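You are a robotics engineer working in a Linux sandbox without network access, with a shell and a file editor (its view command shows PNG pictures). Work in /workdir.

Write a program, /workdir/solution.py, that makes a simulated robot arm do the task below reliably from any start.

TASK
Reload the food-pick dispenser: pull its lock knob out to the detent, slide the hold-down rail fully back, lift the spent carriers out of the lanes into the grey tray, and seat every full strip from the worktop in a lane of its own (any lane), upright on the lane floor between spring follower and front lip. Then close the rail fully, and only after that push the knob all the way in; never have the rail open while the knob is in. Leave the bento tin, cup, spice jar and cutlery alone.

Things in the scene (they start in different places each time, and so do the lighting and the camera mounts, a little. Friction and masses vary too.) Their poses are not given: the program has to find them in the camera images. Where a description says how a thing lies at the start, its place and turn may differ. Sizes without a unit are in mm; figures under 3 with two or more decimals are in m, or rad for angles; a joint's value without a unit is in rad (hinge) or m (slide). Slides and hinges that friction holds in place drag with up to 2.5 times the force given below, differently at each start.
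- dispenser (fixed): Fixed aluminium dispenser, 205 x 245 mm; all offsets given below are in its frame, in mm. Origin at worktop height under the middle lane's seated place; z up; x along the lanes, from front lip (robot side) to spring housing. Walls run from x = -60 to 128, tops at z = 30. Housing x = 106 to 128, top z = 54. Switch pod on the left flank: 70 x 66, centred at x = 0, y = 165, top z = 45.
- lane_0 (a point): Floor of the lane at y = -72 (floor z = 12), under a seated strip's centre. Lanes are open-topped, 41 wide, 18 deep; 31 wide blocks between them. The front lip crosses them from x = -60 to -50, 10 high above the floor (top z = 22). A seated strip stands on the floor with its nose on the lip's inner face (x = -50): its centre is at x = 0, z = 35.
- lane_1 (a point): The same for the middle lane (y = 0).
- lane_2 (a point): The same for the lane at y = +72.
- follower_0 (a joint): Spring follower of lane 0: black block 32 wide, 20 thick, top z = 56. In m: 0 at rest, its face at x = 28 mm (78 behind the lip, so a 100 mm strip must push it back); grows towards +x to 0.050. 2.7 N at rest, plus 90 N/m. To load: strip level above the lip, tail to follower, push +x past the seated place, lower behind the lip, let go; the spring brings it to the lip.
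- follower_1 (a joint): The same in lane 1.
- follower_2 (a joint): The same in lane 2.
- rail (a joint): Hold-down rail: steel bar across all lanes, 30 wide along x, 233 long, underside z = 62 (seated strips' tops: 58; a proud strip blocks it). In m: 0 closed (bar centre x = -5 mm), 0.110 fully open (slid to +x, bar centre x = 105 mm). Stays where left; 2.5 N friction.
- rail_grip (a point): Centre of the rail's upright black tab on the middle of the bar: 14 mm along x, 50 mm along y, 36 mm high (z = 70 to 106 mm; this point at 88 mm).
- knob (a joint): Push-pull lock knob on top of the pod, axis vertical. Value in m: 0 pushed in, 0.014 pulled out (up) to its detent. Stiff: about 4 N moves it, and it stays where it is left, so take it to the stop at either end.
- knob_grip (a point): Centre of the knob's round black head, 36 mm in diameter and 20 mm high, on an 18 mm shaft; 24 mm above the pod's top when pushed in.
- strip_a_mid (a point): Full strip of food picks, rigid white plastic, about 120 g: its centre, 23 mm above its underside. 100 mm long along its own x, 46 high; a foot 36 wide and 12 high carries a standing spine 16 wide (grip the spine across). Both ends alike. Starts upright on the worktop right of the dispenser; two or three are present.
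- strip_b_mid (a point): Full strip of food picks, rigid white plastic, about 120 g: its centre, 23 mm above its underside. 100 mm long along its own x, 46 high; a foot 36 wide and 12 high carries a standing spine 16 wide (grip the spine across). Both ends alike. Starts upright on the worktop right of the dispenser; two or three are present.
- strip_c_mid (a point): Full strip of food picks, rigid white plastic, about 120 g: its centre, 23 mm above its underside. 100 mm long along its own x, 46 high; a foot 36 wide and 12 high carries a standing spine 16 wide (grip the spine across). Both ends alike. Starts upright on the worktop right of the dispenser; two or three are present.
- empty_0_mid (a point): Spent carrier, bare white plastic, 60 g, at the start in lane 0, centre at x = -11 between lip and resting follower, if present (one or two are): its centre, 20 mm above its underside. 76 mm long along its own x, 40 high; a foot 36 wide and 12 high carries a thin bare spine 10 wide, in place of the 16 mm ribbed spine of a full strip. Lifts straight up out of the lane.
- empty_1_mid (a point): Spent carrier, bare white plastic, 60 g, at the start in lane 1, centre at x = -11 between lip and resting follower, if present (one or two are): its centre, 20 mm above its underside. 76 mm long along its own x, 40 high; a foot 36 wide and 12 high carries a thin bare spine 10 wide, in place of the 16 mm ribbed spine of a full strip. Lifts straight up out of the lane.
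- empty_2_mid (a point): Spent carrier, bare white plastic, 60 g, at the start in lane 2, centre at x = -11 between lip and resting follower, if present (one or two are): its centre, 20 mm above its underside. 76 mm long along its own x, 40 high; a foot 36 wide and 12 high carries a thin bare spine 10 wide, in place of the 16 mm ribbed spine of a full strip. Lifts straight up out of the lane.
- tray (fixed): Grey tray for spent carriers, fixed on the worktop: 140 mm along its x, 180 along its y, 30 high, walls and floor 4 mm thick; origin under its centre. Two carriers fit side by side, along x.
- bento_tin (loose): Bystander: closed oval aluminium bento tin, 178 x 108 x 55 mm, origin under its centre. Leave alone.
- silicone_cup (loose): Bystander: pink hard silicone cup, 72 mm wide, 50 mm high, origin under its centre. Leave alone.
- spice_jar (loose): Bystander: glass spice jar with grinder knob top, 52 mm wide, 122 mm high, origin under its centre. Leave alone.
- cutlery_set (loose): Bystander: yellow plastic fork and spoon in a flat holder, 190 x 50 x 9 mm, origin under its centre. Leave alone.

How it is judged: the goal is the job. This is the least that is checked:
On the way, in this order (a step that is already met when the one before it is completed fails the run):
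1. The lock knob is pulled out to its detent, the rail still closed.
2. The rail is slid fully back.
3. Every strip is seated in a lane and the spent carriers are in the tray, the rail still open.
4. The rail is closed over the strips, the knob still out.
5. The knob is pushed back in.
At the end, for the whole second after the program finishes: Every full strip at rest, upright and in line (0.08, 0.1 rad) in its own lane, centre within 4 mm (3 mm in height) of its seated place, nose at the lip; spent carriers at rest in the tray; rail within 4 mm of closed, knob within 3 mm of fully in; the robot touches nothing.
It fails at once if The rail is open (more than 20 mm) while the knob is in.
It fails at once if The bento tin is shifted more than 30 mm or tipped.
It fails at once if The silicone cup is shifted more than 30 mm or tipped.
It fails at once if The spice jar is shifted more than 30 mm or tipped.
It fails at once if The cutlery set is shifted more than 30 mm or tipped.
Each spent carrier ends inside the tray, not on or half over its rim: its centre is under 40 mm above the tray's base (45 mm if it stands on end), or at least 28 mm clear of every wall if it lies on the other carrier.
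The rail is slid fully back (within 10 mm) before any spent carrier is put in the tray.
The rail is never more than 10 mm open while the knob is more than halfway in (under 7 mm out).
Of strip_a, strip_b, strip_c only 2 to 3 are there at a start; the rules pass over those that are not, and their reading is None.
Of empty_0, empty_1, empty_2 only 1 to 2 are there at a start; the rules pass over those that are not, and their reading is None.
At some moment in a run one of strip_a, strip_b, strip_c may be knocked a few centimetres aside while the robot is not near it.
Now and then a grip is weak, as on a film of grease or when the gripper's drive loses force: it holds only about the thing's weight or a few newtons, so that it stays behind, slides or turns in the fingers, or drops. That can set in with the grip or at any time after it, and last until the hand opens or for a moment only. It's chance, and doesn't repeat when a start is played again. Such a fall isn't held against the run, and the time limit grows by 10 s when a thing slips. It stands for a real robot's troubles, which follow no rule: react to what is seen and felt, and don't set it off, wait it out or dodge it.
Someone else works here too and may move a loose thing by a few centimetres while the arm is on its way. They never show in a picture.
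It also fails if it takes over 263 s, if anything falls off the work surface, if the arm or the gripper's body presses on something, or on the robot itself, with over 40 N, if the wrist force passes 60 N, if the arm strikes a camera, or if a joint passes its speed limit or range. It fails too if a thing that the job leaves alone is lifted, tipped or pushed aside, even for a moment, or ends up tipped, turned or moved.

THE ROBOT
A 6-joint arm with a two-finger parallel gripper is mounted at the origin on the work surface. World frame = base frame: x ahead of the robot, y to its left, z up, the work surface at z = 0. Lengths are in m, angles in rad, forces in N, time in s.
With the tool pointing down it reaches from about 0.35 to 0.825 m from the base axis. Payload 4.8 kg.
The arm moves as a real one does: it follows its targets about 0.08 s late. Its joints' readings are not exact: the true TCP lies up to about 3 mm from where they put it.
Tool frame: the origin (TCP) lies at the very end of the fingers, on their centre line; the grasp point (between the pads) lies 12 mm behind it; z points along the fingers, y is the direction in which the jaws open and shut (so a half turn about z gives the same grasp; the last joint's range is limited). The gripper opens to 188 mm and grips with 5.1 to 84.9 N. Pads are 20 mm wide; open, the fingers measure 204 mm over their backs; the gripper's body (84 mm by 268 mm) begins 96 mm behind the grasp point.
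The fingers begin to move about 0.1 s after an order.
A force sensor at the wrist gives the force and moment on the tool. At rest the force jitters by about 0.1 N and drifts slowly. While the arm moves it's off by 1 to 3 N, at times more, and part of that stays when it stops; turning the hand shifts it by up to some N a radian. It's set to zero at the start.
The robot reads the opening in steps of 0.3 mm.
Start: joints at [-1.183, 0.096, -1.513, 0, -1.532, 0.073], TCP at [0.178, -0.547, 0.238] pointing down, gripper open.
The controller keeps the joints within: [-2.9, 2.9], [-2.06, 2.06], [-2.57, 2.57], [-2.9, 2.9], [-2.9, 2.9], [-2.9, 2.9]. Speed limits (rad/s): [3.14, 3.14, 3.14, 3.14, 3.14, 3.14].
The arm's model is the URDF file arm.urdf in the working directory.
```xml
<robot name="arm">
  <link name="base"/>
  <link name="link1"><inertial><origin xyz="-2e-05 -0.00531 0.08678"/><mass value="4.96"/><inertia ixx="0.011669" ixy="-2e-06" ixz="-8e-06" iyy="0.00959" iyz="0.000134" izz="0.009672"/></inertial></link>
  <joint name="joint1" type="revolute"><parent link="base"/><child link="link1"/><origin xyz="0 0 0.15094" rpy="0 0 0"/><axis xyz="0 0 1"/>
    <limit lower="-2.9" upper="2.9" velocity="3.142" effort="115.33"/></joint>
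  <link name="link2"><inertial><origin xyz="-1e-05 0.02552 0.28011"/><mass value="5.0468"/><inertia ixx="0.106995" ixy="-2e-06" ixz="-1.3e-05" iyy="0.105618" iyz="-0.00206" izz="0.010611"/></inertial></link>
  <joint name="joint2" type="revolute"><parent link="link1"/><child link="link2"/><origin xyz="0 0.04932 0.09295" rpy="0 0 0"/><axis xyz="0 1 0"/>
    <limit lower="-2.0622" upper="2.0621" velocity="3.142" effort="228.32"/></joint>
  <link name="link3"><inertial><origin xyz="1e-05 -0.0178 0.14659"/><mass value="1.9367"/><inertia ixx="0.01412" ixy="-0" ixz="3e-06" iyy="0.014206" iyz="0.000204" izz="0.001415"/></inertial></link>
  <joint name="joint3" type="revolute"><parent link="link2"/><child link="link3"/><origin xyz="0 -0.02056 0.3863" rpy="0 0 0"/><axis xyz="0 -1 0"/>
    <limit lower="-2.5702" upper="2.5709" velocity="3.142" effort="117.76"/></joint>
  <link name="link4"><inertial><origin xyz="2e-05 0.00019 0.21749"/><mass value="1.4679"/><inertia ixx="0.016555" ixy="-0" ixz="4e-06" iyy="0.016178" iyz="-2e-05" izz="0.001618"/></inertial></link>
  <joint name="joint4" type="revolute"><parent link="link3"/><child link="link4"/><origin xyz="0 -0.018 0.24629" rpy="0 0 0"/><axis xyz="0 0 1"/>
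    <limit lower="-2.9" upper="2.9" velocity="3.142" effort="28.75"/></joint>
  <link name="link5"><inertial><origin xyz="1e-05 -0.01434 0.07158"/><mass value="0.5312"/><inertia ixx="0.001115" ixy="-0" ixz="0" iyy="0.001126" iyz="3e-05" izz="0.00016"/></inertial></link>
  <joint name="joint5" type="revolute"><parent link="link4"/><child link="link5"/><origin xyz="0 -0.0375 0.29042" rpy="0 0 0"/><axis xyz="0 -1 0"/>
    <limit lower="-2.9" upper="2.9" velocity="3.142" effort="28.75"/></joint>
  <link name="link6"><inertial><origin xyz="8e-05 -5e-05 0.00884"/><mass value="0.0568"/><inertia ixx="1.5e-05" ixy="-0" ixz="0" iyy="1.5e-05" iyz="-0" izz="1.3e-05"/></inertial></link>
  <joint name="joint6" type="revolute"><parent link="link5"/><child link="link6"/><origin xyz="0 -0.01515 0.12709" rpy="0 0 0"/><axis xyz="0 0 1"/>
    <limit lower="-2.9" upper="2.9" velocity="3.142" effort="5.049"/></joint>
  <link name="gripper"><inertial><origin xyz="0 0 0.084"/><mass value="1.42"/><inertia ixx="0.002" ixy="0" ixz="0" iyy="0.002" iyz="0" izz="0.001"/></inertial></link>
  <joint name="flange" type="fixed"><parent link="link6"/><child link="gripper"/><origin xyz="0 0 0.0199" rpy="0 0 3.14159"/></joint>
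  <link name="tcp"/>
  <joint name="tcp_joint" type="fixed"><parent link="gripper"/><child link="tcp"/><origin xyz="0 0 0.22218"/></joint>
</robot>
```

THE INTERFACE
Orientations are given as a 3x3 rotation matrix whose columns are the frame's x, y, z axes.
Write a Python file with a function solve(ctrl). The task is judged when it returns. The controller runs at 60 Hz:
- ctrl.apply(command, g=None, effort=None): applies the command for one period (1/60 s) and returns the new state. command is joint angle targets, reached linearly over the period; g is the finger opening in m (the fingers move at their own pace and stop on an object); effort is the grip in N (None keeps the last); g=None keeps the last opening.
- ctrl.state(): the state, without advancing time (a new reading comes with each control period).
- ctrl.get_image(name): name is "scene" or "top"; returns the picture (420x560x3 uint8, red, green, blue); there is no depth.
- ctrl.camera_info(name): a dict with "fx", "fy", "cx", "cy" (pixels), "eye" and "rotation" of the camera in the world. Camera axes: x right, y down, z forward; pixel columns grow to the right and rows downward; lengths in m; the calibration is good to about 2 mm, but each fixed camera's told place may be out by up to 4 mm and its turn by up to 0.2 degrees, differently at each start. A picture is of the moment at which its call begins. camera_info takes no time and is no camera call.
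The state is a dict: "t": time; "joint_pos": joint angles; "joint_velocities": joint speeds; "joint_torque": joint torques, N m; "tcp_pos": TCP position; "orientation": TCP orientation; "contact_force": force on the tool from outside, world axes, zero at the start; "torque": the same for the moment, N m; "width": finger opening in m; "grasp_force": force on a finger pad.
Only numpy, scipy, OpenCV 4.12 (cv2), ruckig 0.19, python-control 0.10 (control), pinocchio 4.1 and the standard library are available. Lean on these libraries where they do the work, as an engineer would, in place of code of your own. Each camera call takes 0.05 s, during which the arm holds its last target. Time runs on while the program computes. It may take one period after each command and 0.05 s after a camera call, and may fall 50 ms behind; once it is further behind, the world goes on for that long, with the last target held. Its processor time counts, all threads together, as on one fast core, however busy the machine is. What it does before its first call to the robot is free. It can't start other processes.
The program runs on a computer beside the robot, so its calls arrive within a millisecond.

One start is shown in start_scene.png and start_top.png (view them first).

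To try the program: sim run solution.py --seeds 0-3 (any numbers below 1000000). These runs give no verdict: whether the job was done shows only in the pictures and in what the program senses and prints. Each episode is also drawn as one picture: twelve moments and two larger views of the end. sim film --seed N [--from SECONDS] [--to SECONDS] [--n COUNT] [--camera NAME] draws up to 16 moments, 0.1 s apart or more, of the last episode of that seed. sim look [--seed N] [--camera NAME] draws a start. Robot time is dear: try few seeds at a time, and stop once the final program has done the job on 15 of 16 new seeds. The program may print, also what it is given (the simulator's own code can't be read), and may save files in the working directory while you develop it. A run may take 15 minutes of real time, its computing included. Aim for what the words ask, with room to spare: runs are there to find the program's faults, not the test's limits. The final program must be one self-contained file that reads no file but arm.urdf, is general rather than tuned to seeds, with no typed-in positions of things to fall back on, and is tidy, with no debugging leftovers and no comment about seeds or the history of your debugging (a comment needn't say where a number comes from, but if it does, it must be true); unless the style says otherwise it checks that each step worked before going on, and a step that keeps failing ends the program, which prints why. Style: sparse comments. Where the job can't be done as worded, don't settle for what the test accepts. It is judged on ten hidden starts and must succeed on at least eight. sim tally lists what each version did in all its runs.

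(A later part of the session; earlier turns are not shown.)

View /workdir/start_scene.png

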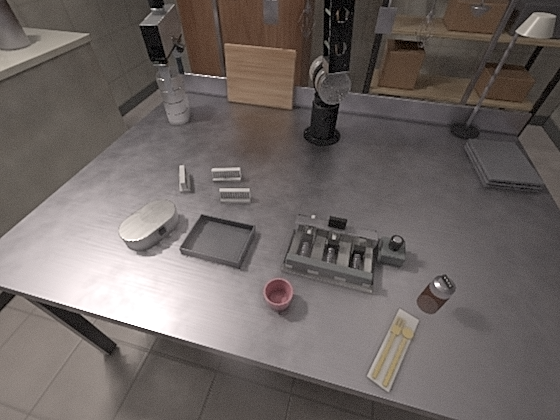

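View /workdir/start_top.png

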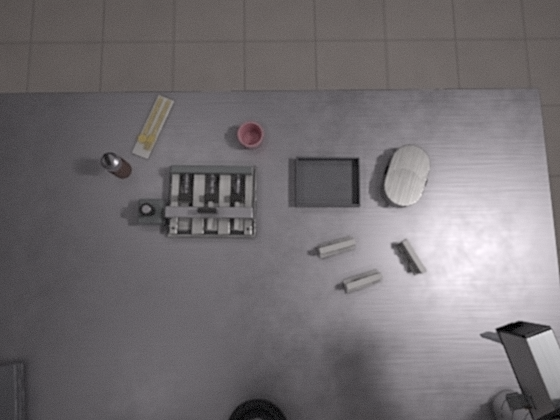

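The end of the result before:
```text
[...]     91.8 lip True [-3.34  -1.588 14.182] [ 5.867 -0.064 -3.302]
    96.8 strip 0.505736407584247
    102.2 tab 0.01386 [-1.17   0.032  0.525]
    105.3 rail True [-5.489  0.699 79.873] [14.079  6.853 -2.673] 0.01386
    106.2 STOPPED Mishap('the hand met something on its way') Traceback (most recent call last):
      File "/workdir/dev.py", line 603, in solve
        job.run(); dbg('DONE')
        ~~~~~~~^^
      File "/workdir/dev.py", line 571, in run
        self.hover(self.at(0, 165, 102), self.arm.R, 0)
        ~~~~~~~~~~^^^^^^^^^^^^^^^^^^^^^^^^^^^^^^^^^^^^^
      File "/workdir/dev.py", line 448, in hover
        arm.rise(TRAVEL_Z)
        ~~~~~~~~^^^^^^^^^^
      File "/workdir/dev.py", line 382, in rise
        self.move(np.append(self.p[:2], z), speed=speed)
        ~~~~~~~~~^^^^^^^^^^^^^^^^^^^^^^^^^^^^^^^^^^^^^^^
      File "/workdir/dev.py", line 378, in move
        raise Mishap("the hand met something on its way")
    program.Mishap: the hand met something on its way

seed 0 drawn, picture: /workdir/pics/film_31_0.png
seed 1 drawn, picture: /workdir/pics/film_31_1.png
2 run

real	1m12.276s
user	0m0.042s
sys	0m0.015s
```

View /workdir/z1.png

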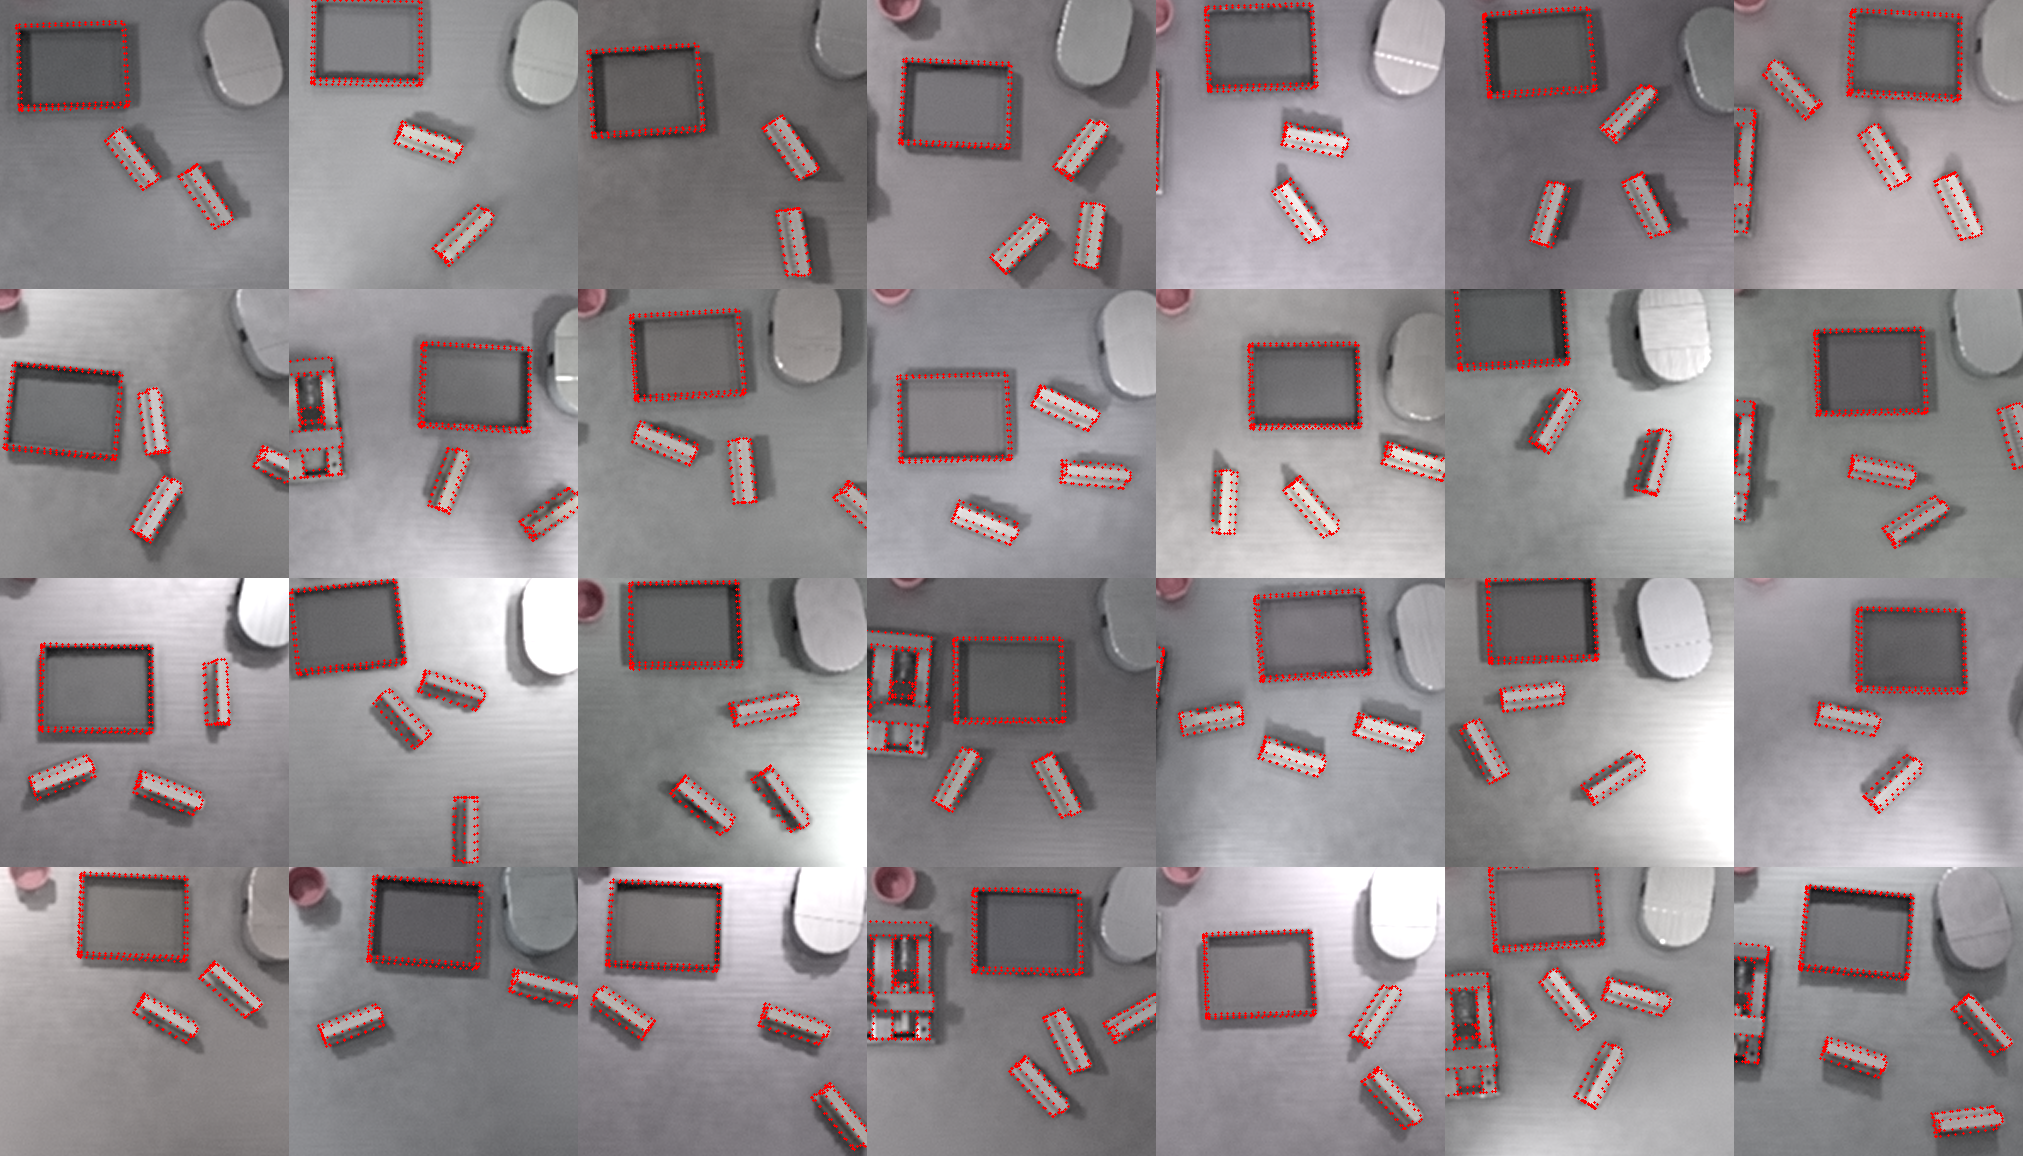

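```bash
cd /workdir; cat > pl.py <<'E'
import pickle,sys,numpy as np,matplotlib.pyplot as plt
d=pickle.load(open(f'data/run{sys.argv[1]}.pkl','rb'));L=d['log'];p,R=d['D']
W=[tuple(map(float,w.split('-'))) for w in sys.argv[2:]]
f,A=plt.subplots(4,len(W),figsize=(20,12),squeeze=False)
for a,(t0,t1) in zip(A.T,W):
    l=L[(L[:,0]>t0)&(L[:,0]<t1)];t=l[:,0]
    a[0].plot(t,(l[:,1:4]-p)@R*1e3);a[1].plot(t,np.clip((l[:,1:4]-l[:,9:12])@R*1e3,-12,12));a[2].plot(t,l[:,4:7]@R);a[3].plot(t,l[:,7]*1e3,t,l[:,8])
    for x in a:x.grid()
plt.tight_layout();plt.savefig('z2.png',dpi=90)
E
python3 pl.py 0 4.5-10 12-19 21-27 67-74 103-109
```

View /workdir/z2.png

View /workdir/pics/film_31_0.png

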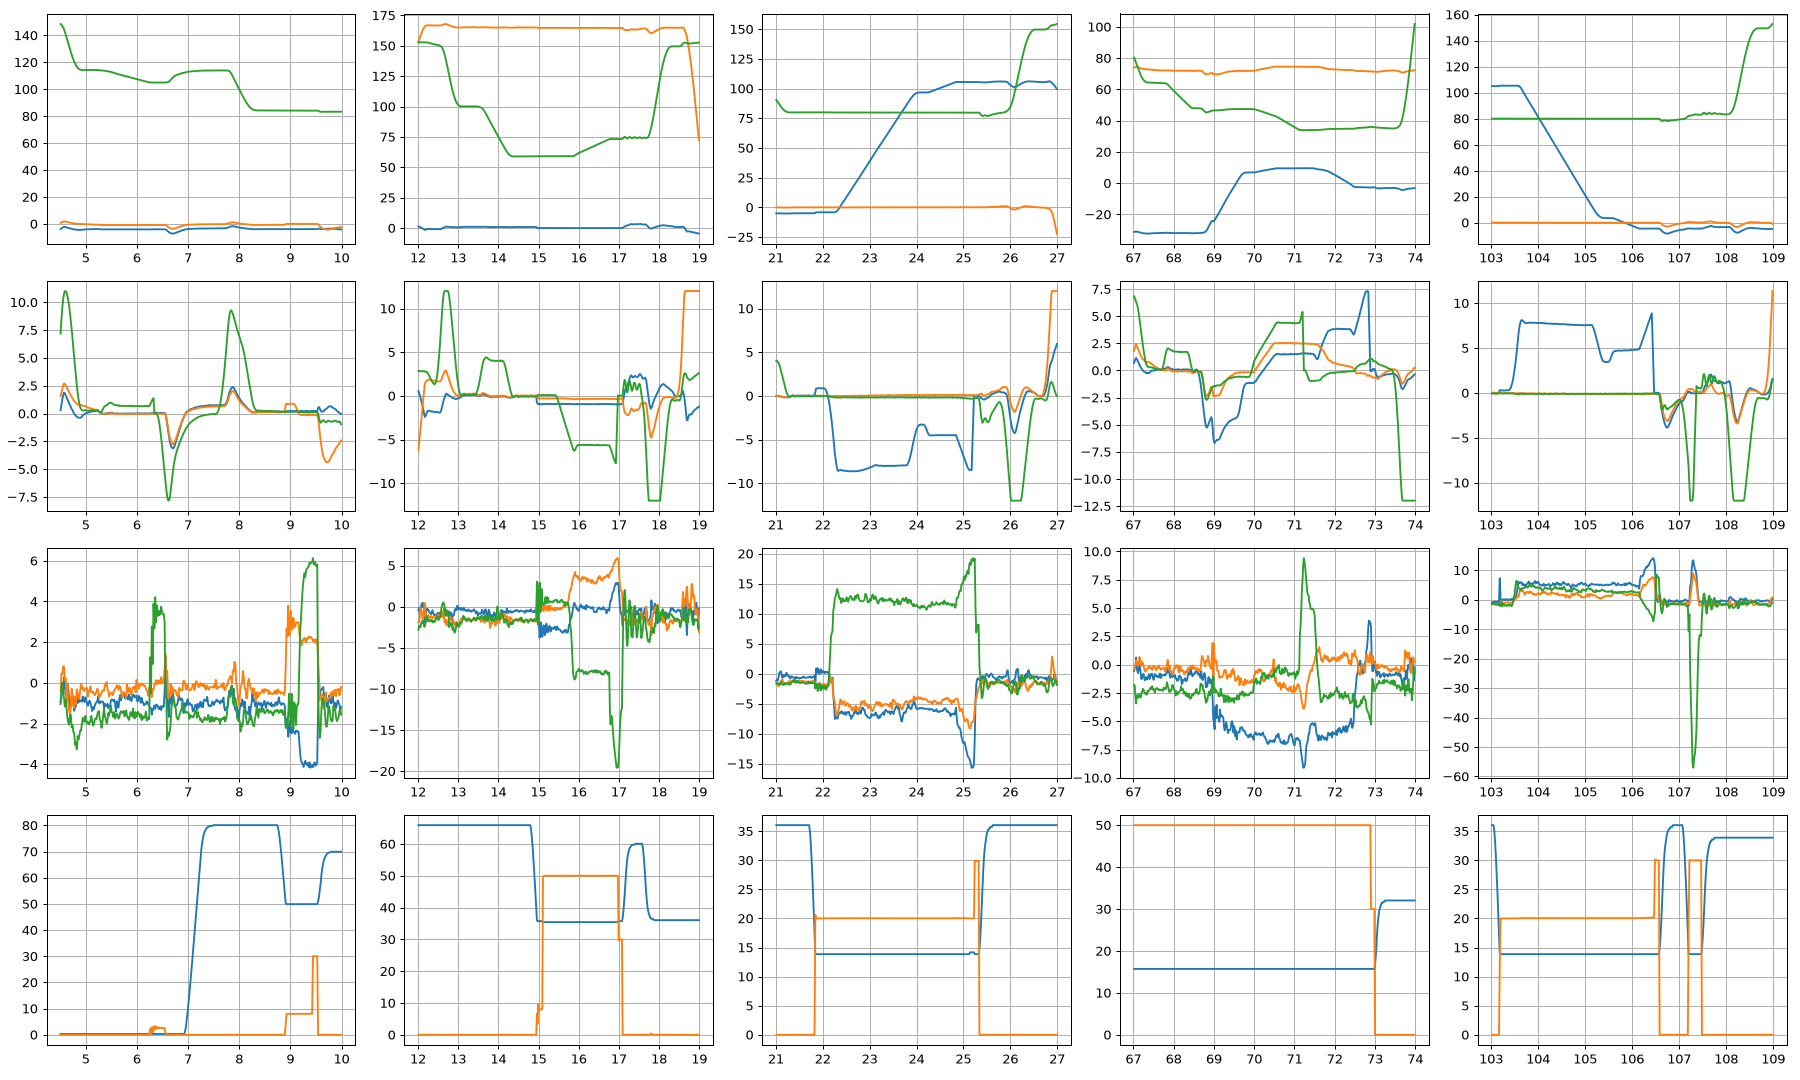

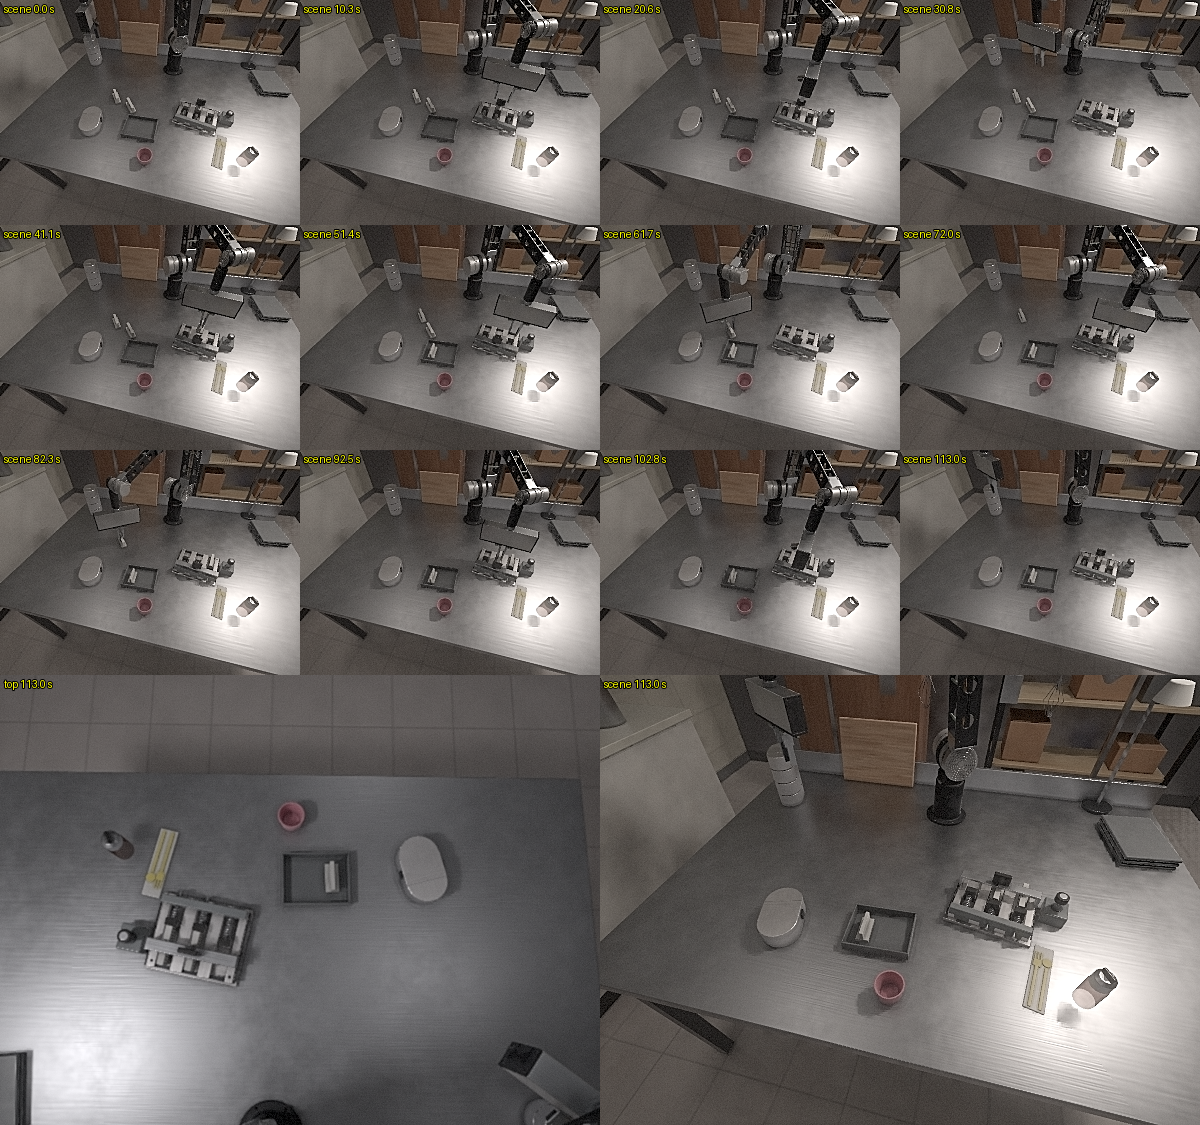

